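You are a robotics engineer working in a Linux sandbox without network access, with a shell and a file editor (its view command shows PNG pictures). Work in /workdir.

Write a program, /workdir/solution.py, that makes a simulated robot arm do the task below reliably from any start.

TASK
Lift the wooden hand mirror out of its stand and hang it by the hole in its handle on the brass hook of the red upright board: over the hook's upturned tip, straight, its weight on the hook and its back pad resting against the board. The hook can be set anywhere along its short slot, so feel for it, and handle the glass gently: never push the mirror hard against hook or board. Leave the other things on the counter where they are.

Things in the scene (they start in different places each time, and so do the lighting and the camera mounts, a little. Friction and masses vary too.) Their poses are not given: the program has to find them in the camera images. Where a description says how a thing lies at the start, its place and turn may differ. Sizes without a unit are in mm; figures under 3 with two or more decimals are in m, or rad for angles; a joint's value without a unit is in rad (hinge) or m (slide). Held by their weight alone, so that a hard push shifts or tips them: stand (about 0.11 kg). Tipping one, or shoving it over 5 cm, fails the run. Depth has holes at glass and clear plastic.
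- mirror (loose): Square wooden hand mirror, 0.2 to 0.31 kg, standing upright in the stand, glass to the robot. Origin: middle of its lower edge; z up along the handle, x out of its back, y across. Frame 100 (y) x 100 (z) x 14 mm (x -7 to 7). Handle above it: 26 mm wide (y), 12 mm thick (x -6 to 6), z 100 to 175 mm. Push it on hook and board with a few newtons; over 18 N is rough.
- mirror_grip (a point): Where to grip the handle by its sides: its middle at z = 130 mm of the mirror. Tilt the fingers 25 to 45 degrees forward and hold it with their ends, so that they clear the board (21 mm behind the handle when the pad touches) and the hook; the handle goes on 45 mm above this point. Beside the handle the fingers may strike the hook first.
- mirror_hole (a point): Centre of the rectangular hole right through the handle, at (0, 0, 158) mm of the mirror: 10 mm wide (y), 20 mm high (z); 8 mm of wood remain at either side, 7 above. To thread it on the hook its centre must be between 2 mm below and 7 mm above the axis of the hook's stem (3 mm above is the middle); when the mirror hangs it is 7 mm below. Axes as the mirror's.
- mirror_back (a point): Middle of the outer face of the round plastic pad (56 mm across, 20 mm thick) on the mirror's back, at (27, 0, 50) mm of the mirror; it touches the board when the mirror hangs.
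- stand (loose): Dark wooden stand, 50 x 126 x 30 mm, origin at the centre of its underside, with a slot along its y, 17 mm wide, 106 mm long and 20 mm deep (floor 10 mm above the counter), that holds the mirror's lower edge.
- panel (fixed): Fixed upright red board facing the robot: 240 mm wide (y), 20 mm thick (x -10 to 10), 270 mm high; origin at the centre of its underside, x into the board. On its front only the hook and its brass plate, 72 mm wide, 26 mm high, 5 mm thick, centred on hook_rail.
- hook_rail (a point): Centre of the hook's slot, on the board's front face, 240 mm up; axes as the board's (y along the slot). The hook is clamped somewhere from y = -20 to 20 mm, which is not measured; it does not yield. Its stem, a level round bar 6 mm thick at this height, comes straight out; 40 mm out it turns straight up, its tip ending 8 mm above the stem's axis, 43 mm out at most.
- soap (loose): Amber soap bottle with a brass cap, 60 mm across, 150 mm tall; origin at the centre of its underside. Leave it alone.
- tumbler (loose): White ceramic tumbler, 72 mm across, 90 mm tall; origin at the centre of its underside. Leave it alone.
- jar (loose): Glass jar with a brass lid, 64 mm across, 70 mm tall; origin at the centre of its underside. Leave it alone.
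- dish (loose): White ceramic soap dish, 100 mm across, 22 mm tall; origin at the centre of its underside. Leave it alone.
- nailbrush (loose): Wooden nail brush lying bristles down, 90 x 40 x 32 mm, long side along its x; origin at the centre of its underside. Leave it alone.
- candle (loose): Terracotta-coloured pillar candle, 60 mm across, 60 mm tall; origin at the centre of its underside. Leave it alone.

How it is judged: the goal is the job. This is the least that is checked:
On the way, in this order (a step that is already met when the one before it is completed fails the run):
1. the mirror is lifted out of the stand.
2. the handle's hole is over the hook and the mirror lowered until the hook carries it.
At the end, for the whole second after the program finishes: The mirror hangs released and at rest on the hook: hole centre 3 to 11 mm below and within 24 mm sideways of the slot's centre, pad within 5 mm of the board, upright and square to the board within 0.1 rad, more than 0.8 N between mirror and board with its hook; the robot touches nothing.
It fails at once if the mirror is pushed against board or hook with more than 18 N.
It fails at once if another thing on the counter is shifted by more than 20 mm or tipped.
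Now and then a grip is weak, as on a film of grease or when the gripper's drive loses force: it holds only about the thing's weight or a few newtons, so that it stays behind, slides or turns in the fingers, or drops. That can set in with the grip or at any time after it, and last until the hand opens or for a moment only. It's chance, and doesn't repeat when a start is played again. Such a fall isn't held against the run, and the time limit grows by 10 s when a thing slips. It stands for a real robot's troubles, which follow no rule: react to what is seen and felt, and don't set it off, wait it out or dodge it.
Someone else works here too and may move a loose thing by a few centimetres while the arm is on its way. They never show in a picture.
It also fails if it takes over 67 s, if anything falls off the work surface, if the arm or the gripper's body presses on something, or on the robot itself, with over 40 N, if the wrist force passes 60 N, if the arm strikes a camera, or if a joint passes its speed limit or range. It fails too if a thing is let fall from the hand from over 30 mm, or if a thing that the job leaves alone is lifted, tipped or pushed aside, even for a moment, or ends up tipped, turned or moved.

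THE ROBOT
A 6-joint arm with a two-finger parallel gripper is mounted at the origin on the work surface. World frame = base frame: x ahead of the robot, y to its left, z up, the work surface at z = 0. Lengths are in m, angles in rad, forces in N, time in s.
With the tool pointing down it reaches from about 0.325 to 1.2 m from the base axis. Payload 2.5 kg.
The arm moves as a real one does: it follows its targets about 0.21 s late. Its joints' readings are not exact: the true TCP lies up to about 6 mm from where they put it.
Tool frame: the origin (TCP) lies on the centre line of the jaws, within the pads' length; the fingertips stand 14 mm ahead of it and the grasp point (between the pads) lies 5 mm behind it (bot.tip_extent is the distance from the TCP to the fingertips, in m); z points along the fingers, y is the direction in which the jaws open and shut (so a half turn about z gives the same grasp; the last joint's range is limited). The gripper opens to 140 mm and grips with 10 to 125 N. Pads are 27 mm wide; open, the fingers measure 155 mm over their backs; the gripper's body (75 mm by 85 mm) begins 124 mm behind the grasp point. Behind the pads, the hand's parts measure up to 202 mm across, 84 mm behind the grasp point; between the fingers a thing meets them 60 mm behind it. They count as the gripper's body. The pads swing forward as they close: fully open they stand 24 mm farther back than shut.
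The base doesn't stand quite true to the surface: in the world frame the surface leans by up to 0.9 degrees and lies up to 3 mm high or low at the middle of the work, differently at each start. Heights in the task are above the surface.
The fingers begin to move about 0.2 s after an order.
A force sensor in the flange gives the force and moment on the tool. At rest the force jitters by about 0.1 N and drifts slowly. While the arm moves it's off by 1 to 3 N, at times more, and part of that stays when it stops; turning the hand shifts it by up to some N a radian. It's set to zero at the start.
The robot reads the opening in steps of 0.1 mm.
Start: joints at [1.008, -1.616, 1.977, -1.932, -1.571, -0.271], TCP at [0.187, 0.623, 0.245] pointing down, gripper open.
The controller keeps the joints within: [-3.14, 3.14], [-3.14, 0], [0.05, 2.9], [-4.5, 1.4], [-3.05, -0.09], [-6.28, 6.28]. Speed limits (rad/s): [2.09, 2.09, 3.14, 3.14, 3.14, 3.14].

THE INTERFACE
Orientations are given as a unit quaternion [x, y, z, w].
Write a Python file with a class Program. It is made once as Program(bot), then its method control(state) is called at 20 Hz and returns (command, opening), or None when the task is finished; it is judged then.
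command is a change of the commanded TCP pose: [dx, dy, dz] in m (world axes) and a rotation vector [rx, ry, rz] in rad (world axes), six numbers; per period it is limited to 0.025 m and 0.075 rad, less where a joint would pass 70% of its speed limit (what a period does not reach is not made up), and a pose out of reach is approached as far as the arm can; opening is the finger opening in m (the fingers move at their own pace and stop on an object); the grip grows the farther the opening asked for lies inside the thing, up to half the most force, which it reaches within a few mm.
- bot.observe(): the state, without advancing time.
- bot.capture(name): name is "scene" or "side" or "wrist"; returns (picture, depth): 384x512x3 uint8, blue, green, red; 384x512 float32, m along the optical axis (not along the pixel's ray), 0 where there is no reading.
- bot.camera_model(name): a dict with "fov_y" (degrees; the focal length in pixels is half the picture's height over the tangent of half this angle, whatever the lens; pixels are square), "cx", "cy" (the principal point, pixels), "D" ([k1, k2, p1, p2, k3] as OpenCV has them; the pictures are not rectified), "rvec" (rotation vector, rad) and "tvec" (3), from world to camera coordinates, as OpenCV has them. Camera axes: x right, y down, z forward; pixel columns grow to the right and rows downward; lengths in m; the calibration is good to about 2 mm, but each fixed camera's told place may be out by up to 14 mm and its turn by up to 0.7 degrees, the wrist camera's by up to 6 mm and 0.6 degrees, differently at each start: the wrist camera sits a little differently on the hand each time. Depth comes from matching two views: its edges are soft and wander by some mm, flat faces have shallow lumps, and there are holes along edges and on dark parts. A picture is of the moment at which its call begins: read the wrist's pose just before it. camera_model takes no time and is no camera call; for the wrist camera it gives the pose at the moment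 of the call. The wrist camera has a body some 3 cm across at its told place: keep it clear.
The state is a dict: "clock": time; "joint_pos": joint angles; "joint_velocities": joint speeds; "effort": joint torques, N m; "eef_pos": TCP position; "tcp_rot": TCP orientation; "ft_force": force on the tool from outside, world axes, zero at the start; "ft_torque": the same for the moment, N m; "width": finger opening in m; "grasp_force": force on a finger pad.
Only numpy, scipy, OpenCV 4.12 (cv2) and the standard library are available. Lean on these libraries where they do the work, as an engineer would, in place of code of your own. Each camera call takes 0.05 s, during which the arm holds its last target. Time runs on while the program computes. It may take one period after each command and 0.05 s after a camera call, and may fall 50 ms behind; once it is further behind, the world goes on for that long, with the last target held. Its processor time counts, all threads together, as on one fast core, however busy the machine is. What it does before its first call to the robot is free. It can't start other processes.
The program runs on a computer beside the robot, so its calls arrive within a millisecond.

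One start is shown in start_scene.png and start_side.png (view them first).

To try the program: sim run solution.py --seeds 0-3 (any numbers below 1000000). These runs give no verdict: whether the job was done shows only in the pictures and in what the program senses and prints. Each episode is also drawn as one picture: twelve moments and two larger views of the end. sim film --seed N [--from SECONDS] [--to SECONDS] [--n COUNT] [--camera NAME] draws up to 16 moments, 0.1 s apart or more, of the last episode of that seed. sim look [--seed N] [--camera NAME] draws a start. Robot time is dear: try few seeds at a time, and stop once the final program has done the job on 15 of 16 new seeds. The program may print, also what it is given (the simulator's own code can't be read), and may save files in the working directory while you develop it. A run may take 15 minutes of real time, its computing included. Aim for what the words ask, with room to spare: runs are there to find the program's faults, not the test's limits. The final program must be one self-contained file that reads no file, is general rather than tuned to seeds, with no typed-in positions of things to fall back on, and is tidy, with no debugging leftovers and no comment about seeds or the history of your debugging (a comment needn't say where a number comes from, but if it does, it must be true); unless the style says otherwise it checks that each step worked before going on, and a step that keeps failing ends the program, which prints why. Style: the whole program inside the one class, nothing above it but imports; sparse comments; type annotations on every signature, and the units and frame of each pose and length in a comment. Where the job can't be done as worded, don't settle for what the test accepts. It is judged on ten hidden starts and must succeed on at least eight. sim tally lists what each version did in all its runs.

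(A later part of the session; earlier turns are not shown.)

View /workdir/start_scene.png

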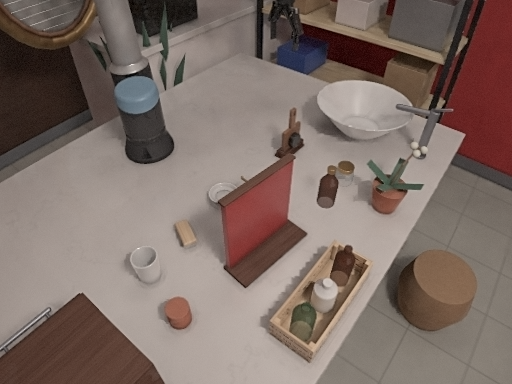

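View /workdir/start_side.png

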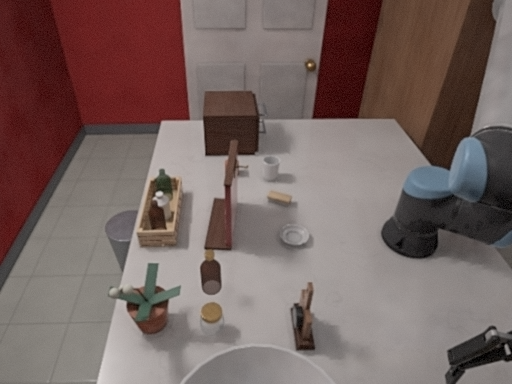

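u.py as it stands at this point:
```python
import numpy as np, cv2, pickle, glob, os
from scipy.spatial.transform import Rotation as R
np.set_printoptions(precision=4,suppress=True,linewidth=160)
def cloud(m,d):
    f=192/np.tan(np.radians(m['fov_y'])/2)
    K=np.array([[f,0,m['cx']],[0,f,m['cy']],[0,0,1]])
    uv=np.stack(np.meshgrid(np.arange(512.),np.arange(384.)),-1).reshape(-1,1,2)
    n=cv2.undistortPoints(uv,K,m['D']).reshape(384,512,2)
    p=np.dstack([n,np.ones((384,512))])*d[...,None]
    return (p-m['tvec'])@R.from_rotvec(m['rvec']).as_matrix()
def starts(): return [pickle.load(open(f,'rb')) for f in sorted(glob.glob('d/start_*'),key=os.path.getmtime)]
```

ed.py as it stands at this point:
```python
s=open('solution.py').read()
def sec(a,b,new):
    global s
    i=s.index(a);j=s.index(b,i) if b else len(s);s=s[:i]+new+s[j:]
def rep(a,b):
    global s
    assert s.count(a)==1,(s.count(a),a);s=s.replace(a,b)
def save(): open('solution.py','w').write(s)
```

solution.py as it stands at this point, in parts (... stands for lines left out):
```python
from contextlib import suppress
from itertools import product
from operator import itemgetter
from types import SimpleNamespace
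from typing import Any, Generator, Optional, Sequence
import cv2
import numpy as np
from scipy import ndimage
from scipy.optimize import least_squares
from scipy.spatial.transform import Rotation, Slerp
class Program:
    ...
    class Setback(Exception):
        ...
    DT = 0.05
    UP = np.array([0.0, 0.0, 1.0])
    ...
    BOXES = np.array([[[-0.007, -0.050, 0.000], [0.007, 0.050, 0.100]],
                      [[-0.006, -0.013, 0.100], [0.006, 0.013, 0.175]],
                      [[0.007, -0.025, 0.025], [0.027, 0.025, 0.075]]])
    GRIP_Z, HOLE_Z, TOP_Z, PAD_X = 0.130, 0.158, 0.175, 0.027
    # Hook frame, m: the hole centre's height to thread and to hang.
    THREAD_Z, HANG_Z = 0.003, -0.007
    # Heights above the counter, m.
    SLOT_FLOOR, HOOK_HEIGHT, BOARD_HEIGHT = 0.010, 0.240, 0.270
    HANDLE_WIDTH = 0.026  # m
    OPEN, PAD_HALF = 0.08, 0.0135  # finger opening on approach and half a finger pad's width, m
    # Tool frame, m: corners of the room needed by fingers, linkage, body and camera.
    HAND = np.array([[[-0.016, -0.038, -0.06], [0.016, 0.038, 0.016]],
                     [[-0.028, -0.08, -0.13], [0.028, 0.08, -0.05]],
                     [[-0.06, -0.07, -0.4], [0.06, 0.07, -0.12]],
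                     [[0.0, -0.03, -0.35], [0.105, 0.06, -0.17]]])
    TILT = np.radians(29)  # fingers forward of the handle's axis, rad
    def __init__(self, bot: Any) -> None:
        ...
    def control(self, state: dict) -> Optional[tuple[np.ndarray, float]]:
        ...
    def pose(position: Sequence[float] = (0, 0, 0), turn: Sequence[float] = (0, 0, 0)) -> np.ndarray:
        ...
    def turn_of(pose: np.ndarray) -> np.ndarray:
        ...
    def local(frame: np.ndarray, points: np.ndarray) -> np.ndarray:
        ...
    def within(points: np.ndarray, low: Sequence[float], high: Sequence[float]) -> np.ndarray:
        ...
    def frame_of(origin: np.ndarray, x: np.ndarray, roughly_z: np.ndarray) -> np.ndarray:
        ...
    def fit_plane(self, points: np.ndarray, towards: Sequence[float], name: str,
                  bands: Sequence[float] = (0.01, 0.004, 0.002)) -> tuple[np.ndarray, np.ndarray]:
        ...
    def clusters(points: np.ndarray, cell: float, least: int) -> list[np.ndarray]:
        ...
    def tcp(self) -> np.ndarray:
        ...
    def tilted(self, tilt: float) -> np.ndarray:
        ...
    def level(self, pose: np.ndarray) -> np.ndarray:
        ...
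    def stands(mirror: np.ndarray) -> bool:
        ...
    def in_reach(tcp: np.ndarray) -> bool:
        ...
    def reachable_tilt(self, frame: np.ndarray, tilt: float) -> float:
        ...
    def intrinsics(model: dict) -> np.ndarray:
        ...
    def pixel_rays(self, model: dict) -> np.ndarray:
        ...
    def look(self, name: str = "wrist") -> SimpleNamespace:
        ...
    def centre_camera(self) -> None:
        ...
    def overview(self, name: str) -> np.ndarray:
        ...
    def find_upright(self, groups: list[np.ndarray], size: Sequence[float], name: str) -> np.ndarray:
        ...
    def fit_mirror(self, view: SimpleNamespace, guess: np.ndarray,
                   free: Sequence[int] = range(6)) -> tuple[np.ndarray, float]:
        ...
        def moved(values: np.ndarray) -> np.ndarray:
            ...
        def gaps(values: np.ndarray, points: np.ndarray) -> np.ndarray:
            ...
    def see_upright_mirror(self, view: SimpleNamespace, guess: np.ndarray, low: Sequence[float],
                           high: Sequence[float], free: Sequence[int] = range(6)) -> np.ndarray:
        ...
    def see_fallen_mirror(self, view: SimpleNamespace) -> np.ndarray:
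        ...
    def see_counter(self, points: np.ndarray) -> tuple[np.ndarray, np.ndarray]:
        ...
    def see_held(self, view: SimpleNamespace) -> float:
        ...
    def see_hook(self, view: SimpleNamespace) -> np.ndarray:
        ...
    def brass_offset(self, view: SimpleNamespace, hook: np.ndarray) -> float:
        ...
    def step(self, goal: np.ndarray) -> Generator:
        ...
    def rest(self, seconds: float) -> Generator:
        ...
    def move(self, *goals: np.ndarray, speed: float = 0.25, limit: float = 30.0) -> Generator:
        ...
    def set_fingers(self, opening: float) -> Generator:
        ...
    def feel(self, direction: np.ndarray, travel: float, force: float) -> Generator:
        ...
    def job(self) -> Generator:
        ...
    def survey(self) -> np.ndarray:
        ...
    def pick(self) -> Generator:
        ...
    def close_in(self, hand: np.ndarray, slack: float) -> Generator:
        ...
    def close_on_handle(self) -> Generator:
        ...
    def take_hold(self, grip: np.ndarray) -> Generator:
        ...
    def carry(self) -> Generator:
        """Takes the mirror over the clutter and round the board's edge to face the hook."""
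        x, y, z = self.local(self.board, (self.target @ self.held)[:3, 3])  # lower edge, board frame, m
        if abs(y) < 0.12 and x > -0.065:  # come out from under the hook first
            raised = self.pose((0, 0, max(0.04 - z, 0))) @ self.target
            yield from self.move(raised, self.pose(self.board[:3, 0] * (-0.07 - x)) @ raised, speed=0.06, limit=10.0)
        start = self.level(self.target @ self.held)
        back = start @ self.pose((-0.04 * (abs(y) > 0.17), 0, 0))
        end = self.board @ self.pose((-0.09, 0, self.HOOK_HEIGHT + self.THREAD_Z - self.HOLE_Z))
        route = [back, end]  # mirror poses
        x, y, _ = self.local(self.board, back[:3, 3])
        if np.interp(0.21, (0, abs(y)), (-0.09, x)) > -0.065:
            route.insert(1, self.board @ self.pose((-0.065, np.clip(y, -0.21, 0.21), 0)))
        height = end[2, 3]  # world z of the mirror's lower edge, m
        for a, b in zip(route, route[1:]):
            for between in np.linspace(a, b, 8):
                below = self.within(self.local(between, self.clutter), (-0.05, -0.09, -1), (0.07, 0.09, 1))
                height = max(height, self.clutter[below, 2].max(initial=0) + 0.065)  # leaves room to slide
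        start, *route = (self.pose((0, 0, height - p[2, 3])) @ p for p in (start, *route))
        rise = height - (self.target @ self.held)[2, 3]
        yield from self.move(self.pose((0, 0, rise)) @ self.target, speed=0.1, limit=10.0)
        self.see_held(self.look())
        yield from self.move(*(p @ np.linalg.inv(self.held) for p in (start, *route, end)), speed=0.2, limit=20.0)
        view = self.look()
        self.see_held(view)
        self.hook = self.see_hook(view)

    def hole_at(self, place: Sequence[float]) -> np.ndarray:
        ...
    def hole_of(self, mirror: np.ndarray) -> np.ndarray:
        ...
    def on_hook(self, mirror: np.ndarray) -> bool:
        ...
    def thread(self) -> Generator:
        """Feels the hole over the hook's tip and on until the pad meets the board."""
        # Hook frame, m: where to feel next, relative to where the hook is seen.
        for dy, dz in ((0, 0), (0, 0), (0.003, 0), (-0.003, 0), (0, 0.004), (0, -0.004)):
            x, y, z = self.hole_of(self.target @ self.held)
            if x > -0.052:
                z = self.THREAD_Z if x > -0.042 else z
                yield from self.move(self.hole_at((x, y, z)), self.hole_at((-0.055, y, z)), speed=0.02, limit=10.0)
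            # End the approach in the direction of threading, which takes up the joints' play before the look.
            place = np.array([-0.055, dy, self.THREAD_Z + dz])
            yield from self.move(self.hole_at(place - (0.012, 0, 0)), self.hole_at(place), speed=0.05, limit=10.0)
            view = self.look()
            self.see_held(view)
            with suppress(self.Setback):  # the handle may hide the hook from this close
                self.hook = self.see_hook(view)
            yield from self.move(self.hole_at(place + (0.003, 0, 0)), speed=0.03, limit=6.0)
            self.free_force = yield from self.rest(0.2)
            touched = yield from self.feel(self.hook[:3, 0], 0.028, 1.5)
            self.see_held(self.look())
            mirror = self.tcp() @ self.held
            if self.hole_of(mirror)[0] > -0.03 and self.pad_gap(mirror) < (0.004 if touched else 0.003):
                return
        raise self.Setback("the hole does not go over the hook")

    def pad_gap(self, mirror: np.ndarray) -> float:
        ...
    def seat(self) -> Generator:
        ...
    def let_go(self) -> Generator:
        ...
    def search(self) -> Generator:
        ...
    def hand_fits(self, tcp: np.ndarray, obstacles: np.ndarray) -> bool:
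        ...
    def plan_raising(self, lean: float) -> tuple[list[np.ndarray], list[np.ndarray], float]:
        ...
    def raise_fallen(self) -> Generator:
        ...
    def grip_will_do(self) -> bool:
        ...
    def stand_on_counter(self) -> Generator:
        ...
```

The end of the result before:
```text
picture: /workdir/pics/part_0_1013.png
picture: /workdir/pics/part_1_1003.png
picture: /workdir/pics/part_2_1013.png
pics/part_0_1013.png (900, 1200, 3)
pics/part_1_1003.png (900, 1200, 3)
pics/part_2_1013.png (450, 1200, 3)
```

```bash
cd /workdir; cat > df.py <<'E'
from u import *
import subprocess,sys
I=[]
for s in range(int(sys.argv[1]),int(sys.argv[2])+1):
    f=subprocess.run(f'sim film --seed {s} --n 2 --camera side',shell=True,capture_output=True,text=True).stdout.split()[-1]
    im=cv2.imread(f);a,b=im[:,:600],im[:,600:]
    g=lambda x:cv2.cvtColor(x,cv2.COLOR_BGR2GRAY)
    o=np.dstack([g(b),g(b),g(a)])[90:,100:500].copy();I.append(cv2.putText(cv2.resize(o,None,fx=1.2,fy=1.2),str(s),(5,20),0,.7,(0,255,255),2))
cv2.imwrite('a.png',np.vstack([np.hstack(I[i:i+4]) for i in range(0,len(I),4)]))
E
python3 df.py 1000 1015
```

View /workdir/a.png

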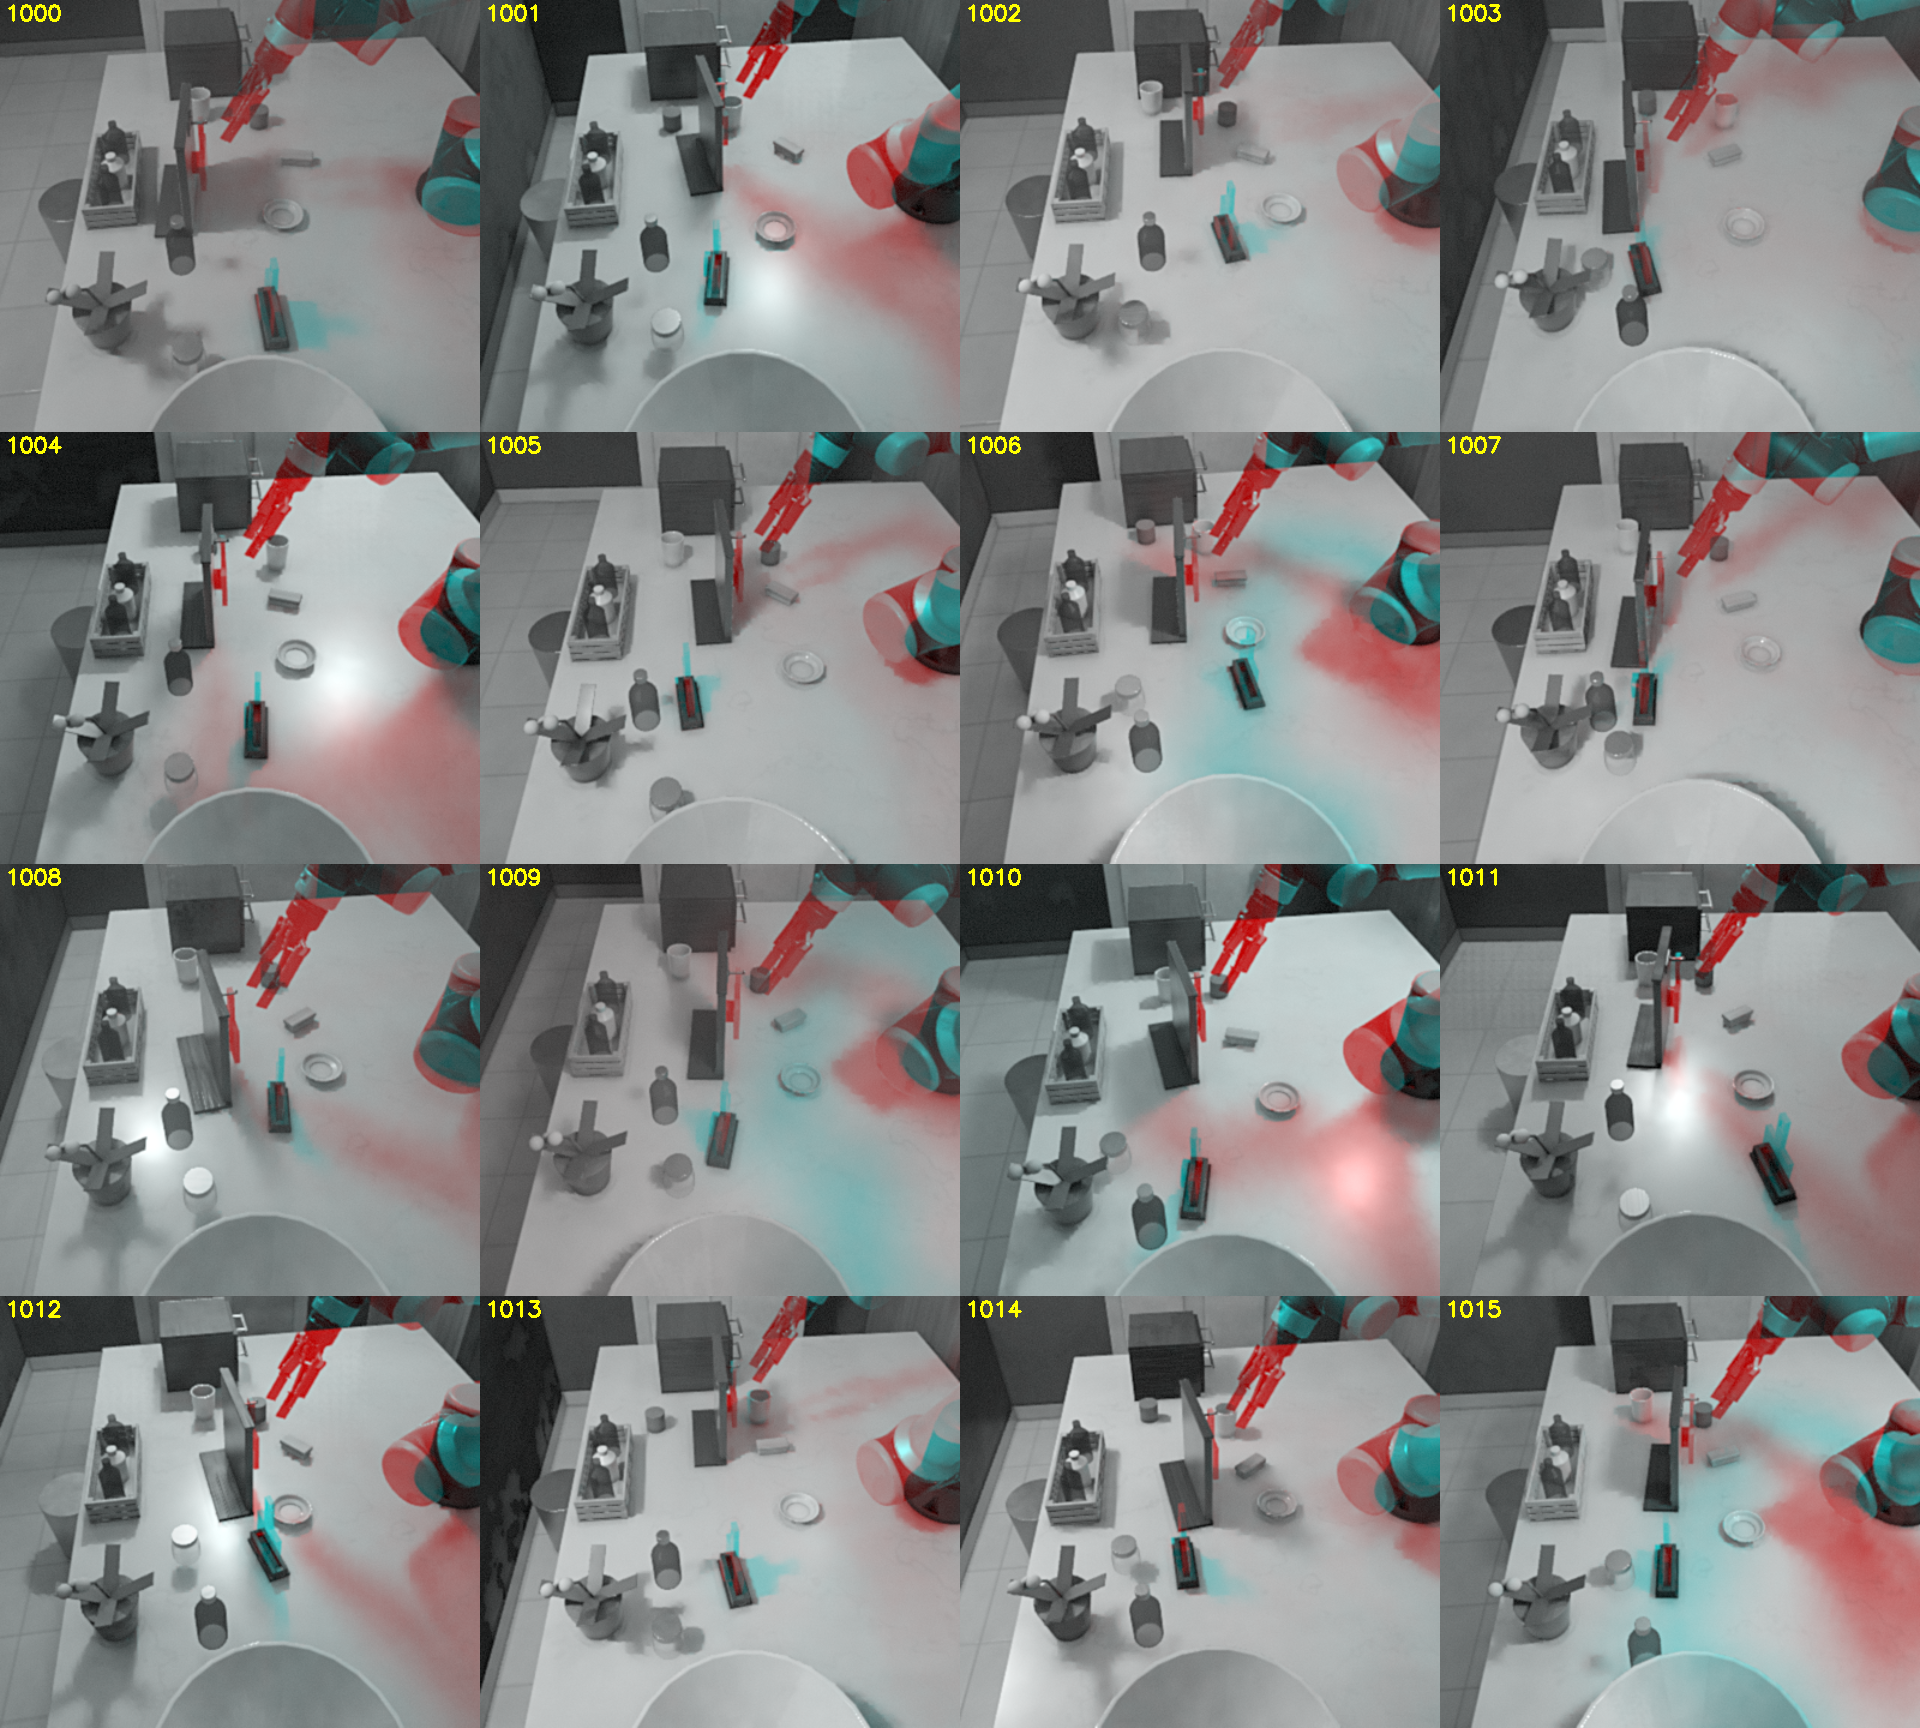

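```bash
cd /workdir; sim film --seed 1003 --from 1.6 --to 4.6 --n 16 --camera scene; cp $(ls -t pics/part* | head -1) a.png; sim film --seed 1003 --from 4.6 --to 11 --n 16 --camera wrist;  cp $(ls -t pics/part* | head -1) b.png
cat > noop.py <<'E'
class Program:
    def __init__(s,bot): pass
    def control(s,st): return None
E
sim run noop.py --seeds 1000-1002 >/dev/null; sim tally | tail -1
```

View /workdir/a.png

View /workdir/b.png

```text
picture: /workdir/pics/part_19_1003.png
picture: /workdir/pics/part_20_1003.png
version 13, noop.py: 3 runs, on seeds 1000-1002; peak wrist force 0 N, highest fall 0 mm, largest shift of a thing to be left alone 0 mm
```

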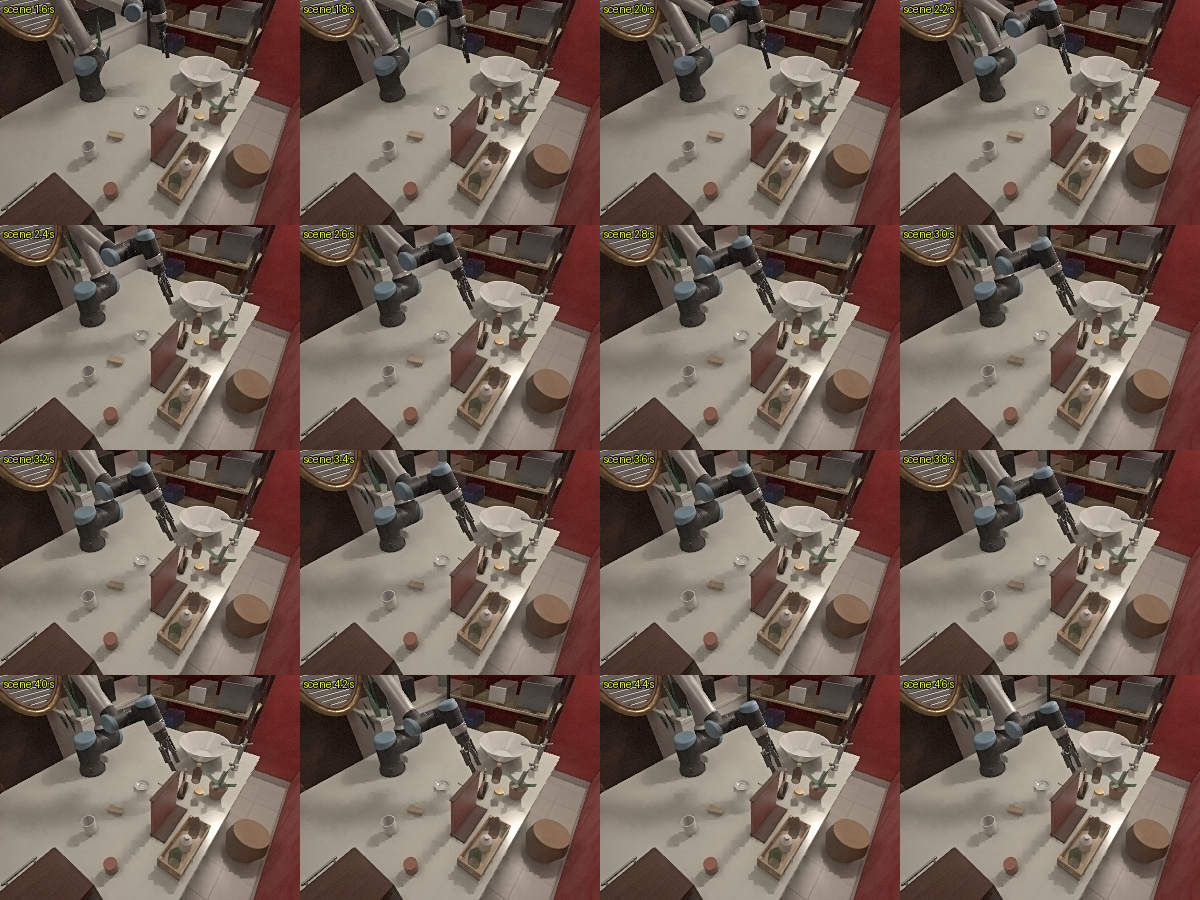

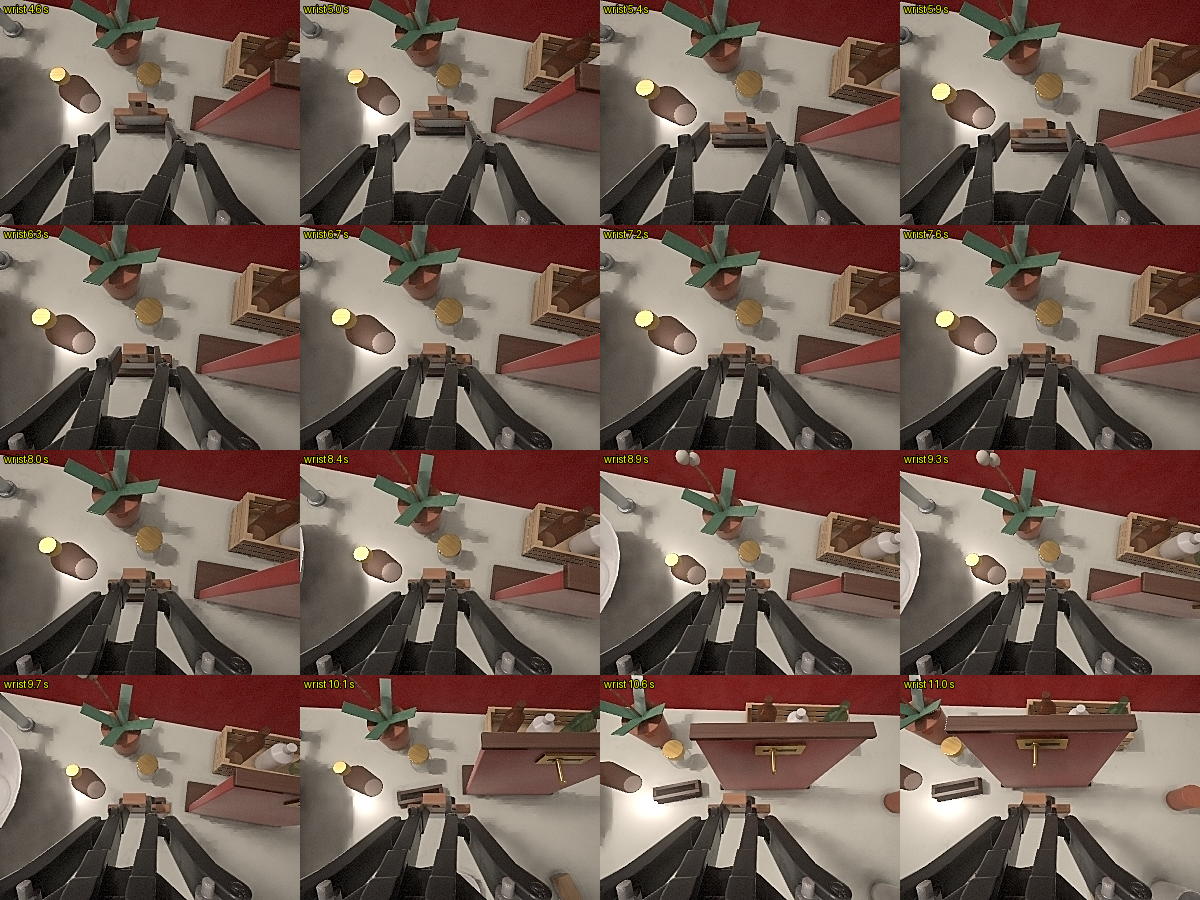

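```bash
cd /workdir; sim film --seed 1013 --from 11.4 --to 14.4 --n 16 --camera wrist; cp $(ls -t pics/part* | head -1) a.png; sim film --seed 1013 --from 12.2 --to 13.7 --n 4 --camera side;  cp $(ls -t pics/part* | head -1) b.png
```

View /workdir/a.png

View /workdir/b.png

```text
picture: /workdir/pics/part_21_1013.png
picture: /workdir/pics/part_22_1013.png
```

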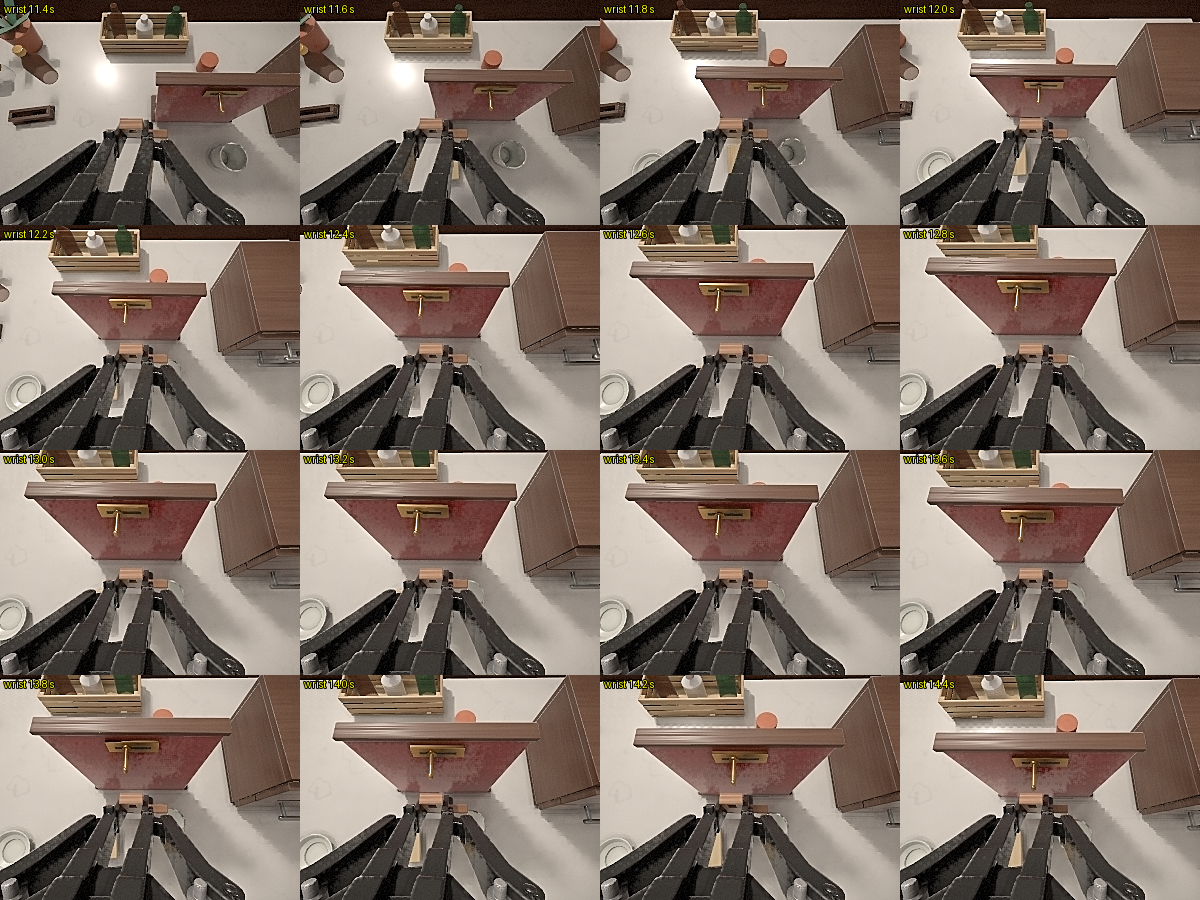

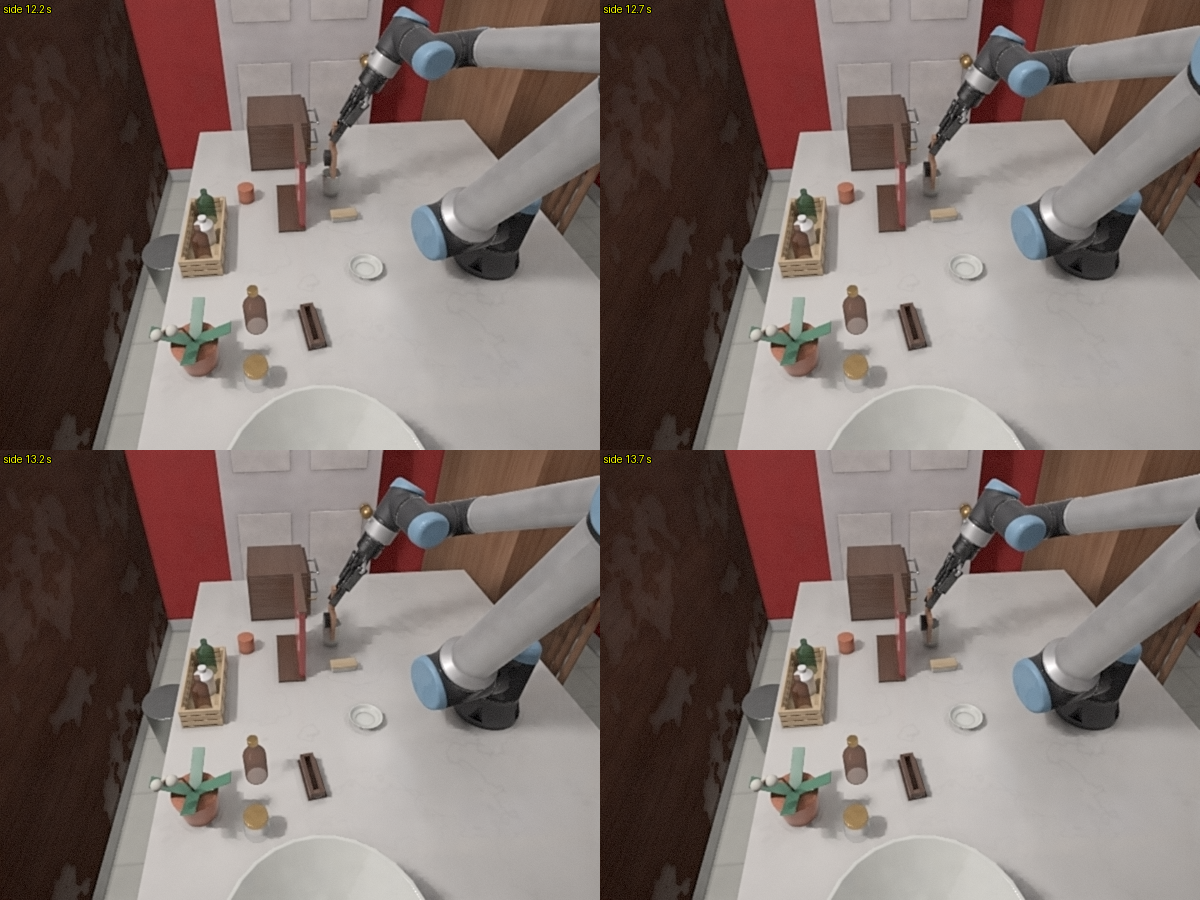

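```bash
cd /workdir; (cat solution.py; echo "OLD = 1") > old.py; sim run old.py --seeds 1013 | grep -v drawn; sim tally | tail -1
python3 - <<'E'
from ed import *
rep('''    HANDLE_WIDTH = 0.026  # m
''','''    CARRY_HEIGHT = 0.115  # least height of the carried mirror's lower edge, which clears the tumbler, m
    HANDLE_WIDTH = 0.026  # m
''')
rep('(-0.09, 0, self.HOOK_HEIGHT + self.THREAD_Z - self.HOLE_Z)','(-0.09, 0, self.CARRY_HEIGHT)')
sec('            # End the approach in','            view = self.look()','''            # Come in high over the clutter, and in the direction of threading to take up the joints' play.
            place = np.array([-0.054, dy, self.THREAD_Z + dz])
            high = self.CARRY_HEIGHT + self.HOLE_Z - self.HOOK_HEIGHT
            way = ((-0.07, dy, high), (place[0], dy, high), place)
            yield from self.move(*map(self.hole_at, way), speed=0.05, limit=10.0)
''')
rep('self.hole_at((-0.055, y, z))','self.hole_at((-0.054, y, z))')
rep('place + (0.003, 0, 0)','place + (0.002, 0, 0)')
save()
E
sim run solution.py --seeds 1013 | grep -v drawn; sim tally | tail -1; sim run solution.py --seeds 2000-2007 | grep -v -e drawn -e printed; sim tally | tail -1
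```

```text
seed 1013: ran (29.4 s, 0.1 s of it while the program computed)
  peaks (forces smoothed over 0.04 s; joint_speed as a share of its limit): {'wrist_N': 6.71, 'joint_speed': 0.42}
  printed:
    The mirror hangs on the hook: hole 7.4 mm below the stem, pad 0.8 mm from the board.
1 run
version 14, old.py: 1 runs, on seeds 1013; peak wrist force 7 N, highest fall 1 mm, largest shift of a thing to be left alone 12 mm
seed 1013: ran (29.96 s, 0.16 s of it while the program computed)
  peaks (forces smoothed over 0.04 s; joint_speed as a share of its limit): {'wrist_N': 6.16, 'joint_speed': 0.43}
  printed:
    The mirror hangs on the hook: hole 7.3 mm below the stem, pad 0.6 mm from the board.
1 run
version 15, solution.py as it stands: 1 runs, on seeds 1013; peak wrist force 6 N, highest fall 0 mm, largest shift of a thing to be left alone 0 mm
seed 2000: ran (27.4 s, 0.05 s of it while the program computed)
  peaks (forces smoothed over 0.04 s; joint_speed as a share of its limit): {'wrist_N': 6.66, 'joint_speed': 0.36}
    The mirror hangs on the hook: hole 7.7 mm below the stem, pad 0.6 mm from the board.
seed 2001: ran (28.75 s, 0.05 s of it while the program computed)
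  peaks (forces smoothed over 0.04 s; joint_speed as a share of its limit): {'wrist_N': 5.64, 'joint_speed': 0.66}
    The mirror hangs on the hook: hole 8.1 mm below the stem, pad 1.1 mm from the board.
seed 2002: ran (28.05 s)
  peaks (forces smoothed over 0.04 s; joint_speed as a share of its limit): {'wrist_N': 7.31, 'joint_speed': 0.61}
    The mirror hangs on the hook: hole 7.7 mm below the stem, pad 0.8 mm from the board.
seed 2003: ran (28.1 s, 0.15 s of it while the program computed)
  peaks (forces smoothed over 0.04 s; joint_speed as a share of its limit): {'wrist_N': 6.11, 'joint_speed': 0.42}
    The mirror hangs on the hook: hole 7.8 mm below the stem, pad 1.6 mm from the board.
seed 2004: ran (28.77 s, 0.17 s of it while the program computed)
  peaks (forces smoothed over 0.04 s; joint_speed as a share of its limit): {'wrist_N': 6.29, 'joint_speed': 0.54}
    The mirror hangs on the hook: hole 7.9 mm below the stem, pad 0.7 mm from the board.
seed 2005: ran (28.65 s)
  peaks (forces smoothed over 0.04 s; joint_speed as a share of its limit): {'wrist_N': 6.2, 'joint_speed': 0.53}
    The mirror hangs on the hook: hole 7.6 mm below the stem, pad 0.9 mm from the board.
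seed 2006: ran (28.56 s, 0.21 s of it while the program computed)
  peaks (forces smoothed over 0.04 s; joint_speed as a share of its limit): {'wrist_N': 7.06, 'joint_speed': 0.36}
    The mirror hangs on the hook: hole 8.2 mm below the stem, pad 1.0 mm from the board.
seed 2007: ran (28.42 s, 0.22 s of it while the program computed)
  peaks (forces smoothed over 0.04 s; joint_speed as a share of its limit): {'wrist_N': 5.91, 'joint_speed': 0.55}
    The mirror hangs on the hook: hole 7.8 mm below the stem, pad 1.6 mm from the board.
8 run
version 15, solution.py as it stands: 9 runs, on seeds 1013,2000-2007; peak wrist force 7 N, highest fall 0 mm, largest shift of a thing to be left alone 0 mm
```

```bash
cd /workdir; sim run solution.py --seeds 2008-2015 | grep -v -e drawn -e printed; sim tally | tail -1; python3 - <<'E'
from u import *
F=[cv2.imread(glob.glob(f'pics/film_*_{s}.png')[0]) for s in range(2000,2016)]
I=[cv2.resize(f[675:],(660,248)) for f in F];I+=[I[0]*0]*2
cv2.imwrite('pics/ends.png',np.vstack([np.hstack(I[i:i+3]) for i in range(0,18,3)]))
E
mkdir -p scratch; for f in *.py *.txt *.sh a.png b.png c.png e*.png d; do [ $f = solution.py ] || mv $f scratch/; done; ls
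```

View /workdir/pics/ends.png

```text
seed 2008: ran (28.95 s, 0.2 s of it while the program computed)
  peaks (forces smoothed over 0.04 s; joint_speed as a share of its limit): {'wrist_N': 5.97, 'joint_speed': 0.41}
    The mirror hangs on the hook: hole 7.4 mm below the stem, pad 1.0 mm from the board.
seed 2009: ran (27.95 s)
  peaks (forces smoothed over 0.04 s; joint_speed as a share of its limit): {'wrist_N': 5.91, 'joint_speed': 0.44}
    The mirror hangs on the hook: hole 7.7 mm below the stem, pad 1.2 mm from the board.
seed 2010: ran (27.8 s)
  peaks (forces smoothed over 0.04 s; joint_speed as a share of its limit): {'wrist_N': 5.9, 'joint_speed': 0.33}
    The mirror hangs on the hook: hole 7.2 mm below the stem, pad 1.2 mm from the board.
seed 2011: ran (28.45 s)
  peaks (forces smoothed over 0.04 s; joint_speed as a share of its limit): {'wrist_N': 4.64, 'joint_speed': 0.41}
    The mirror hangs on the hook: hole 7.6 mm below the stem, pad 0.9 mm from the board.
seed 2012: ran (27.56 s, 0.16 s of it while the program computed)
  peaks (forces smoothed over 0.04 s; joint_speed as a share of its limit): {'wrist_N': 7.55, 'joint_speed': 0.48}
    The mirror hangs on the hook: hole 7.4 mm below the stem, pad 0.7 mm from the board.
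seed 2013: ran (28.06 s, 0.16 s of it while the program computed)
  peaks (forces smoothed over 0.04 s; joint_speed as a share of its limit): {'wrist_N': 5.6, 'joint_speed': 0.57}
    The mirror hangs on the hook: hole 7.6 mm below the stem, pad 1.6 mm from the board.
seed 2014: ran (27.95 s)
  peaks (forces smoothed over 0.04 s; joint_speed as a share of its limit): {'wrist_N': 7.91, 'joint_speed': 0.36}
    The mirror hangs on the hook: hole 8.0 mm below the stem, pad 0.6 mm from the board.
seed 2015: ran (29.95 s, 0.2 s of it while the program computed)
  peaks (forces smoothed over 0.04 s; joint_speed as a share of its limit): {'wrist_N': 5.64, 'joint_speed': 0.53}
    The mirror hangs on the hook: hole 7.6 mm below the stem, pad 0.6 mm from the board.
8 run
version 15, solution.py as it stands: 17 runs, on seeds 1013,2000-2015; peak wrist force 8 N, highest fall 0 mm, largest shift of a thing to be left alone 0 mm
pics
scratch
solution.py
start_scene.png
start_side.png
```

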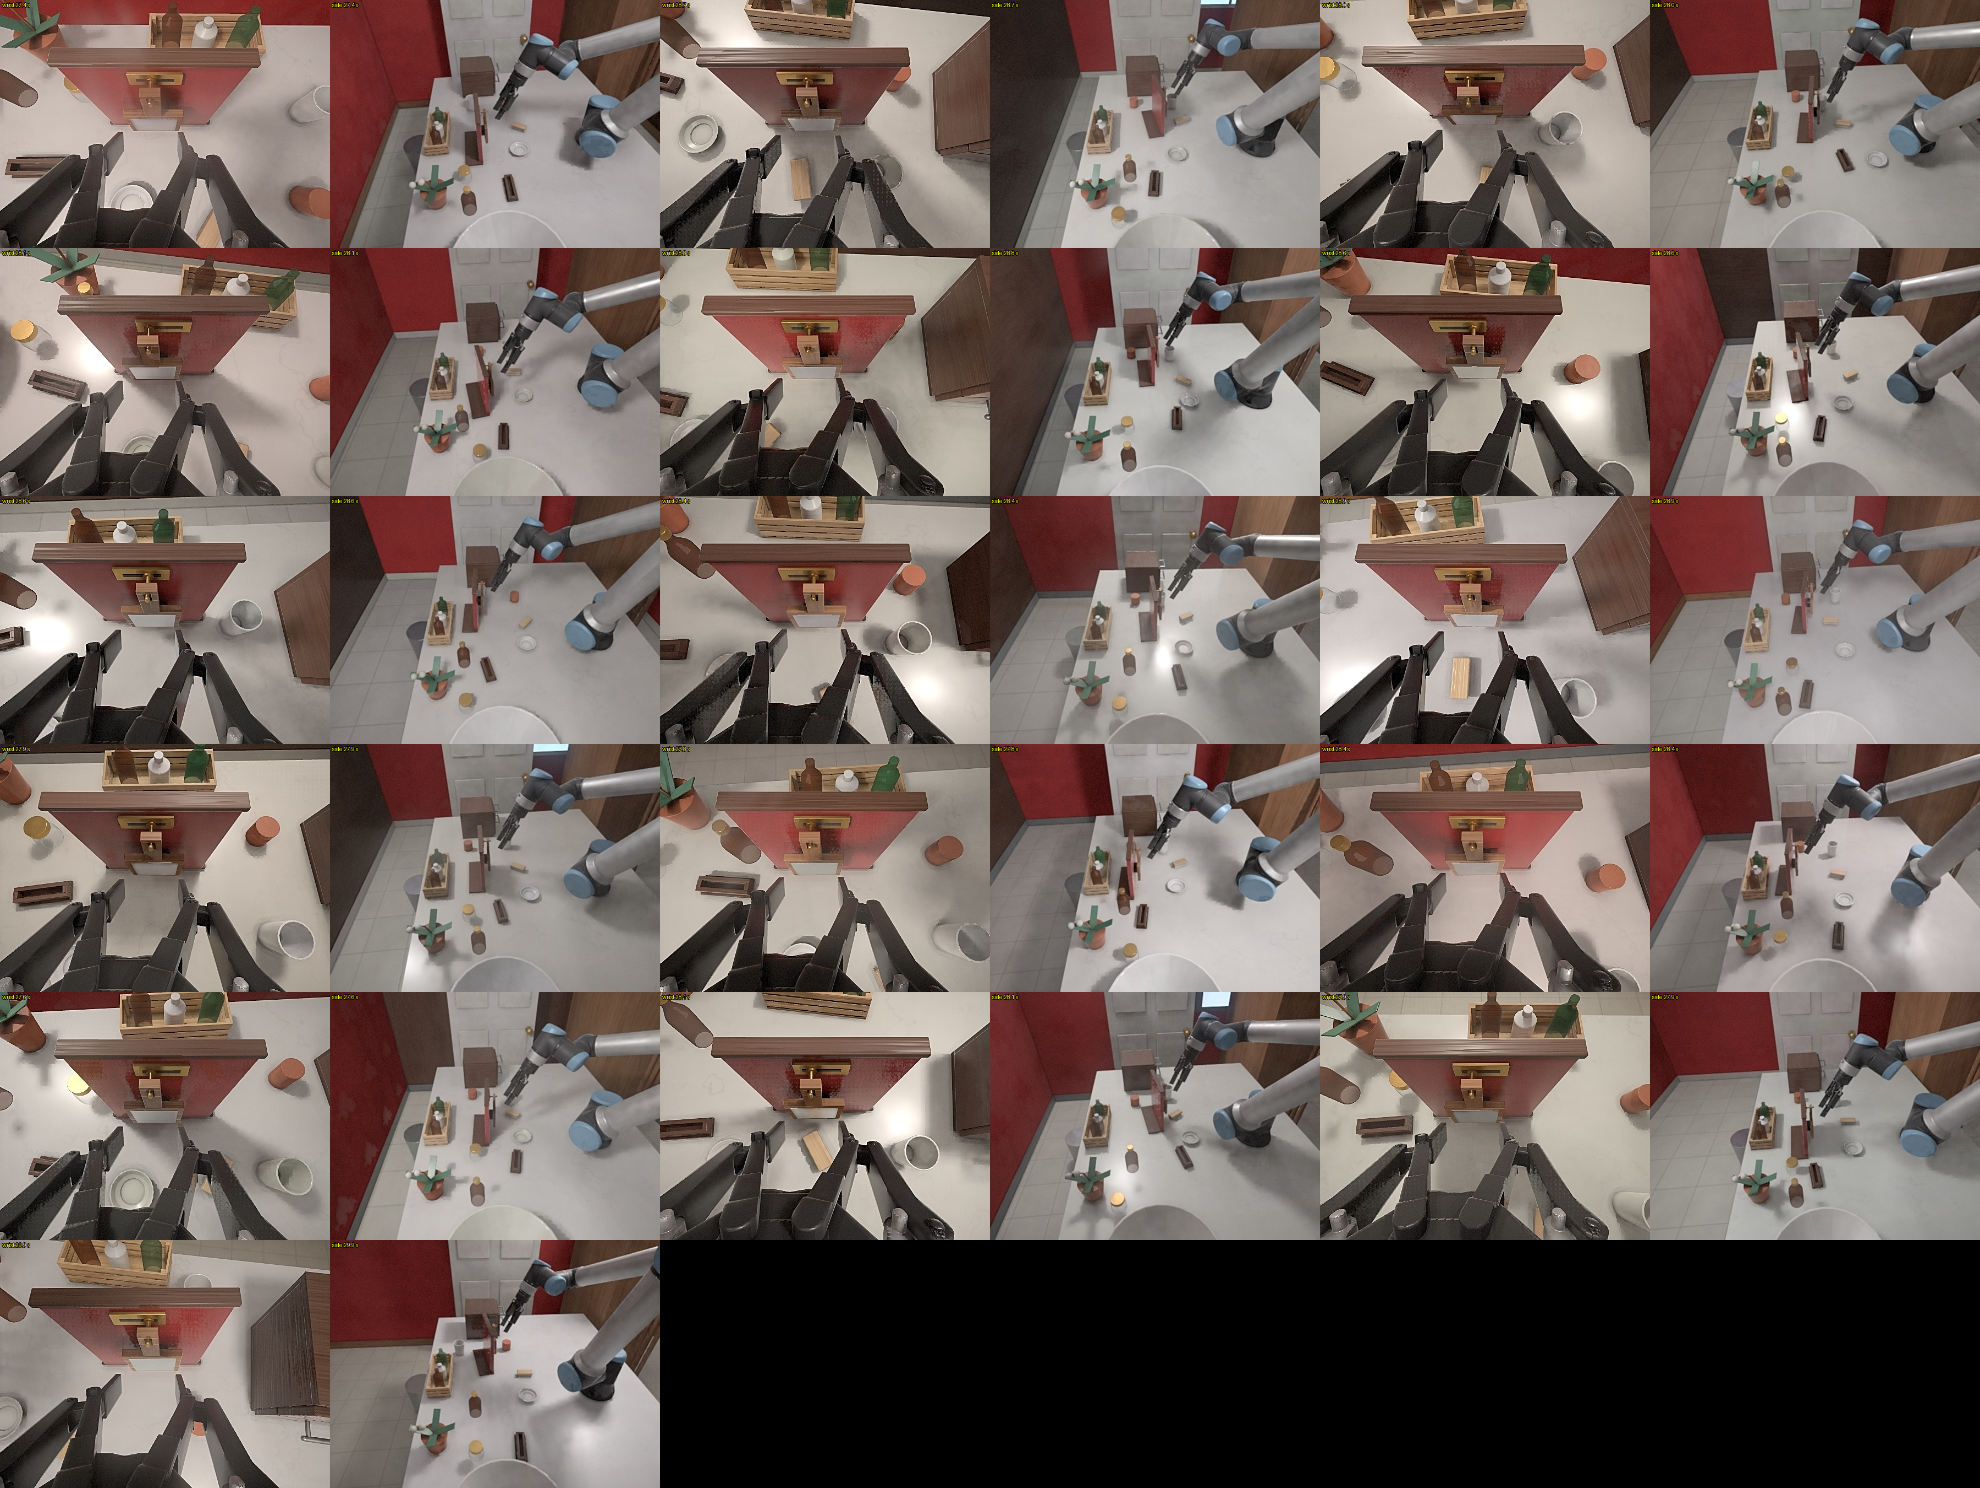

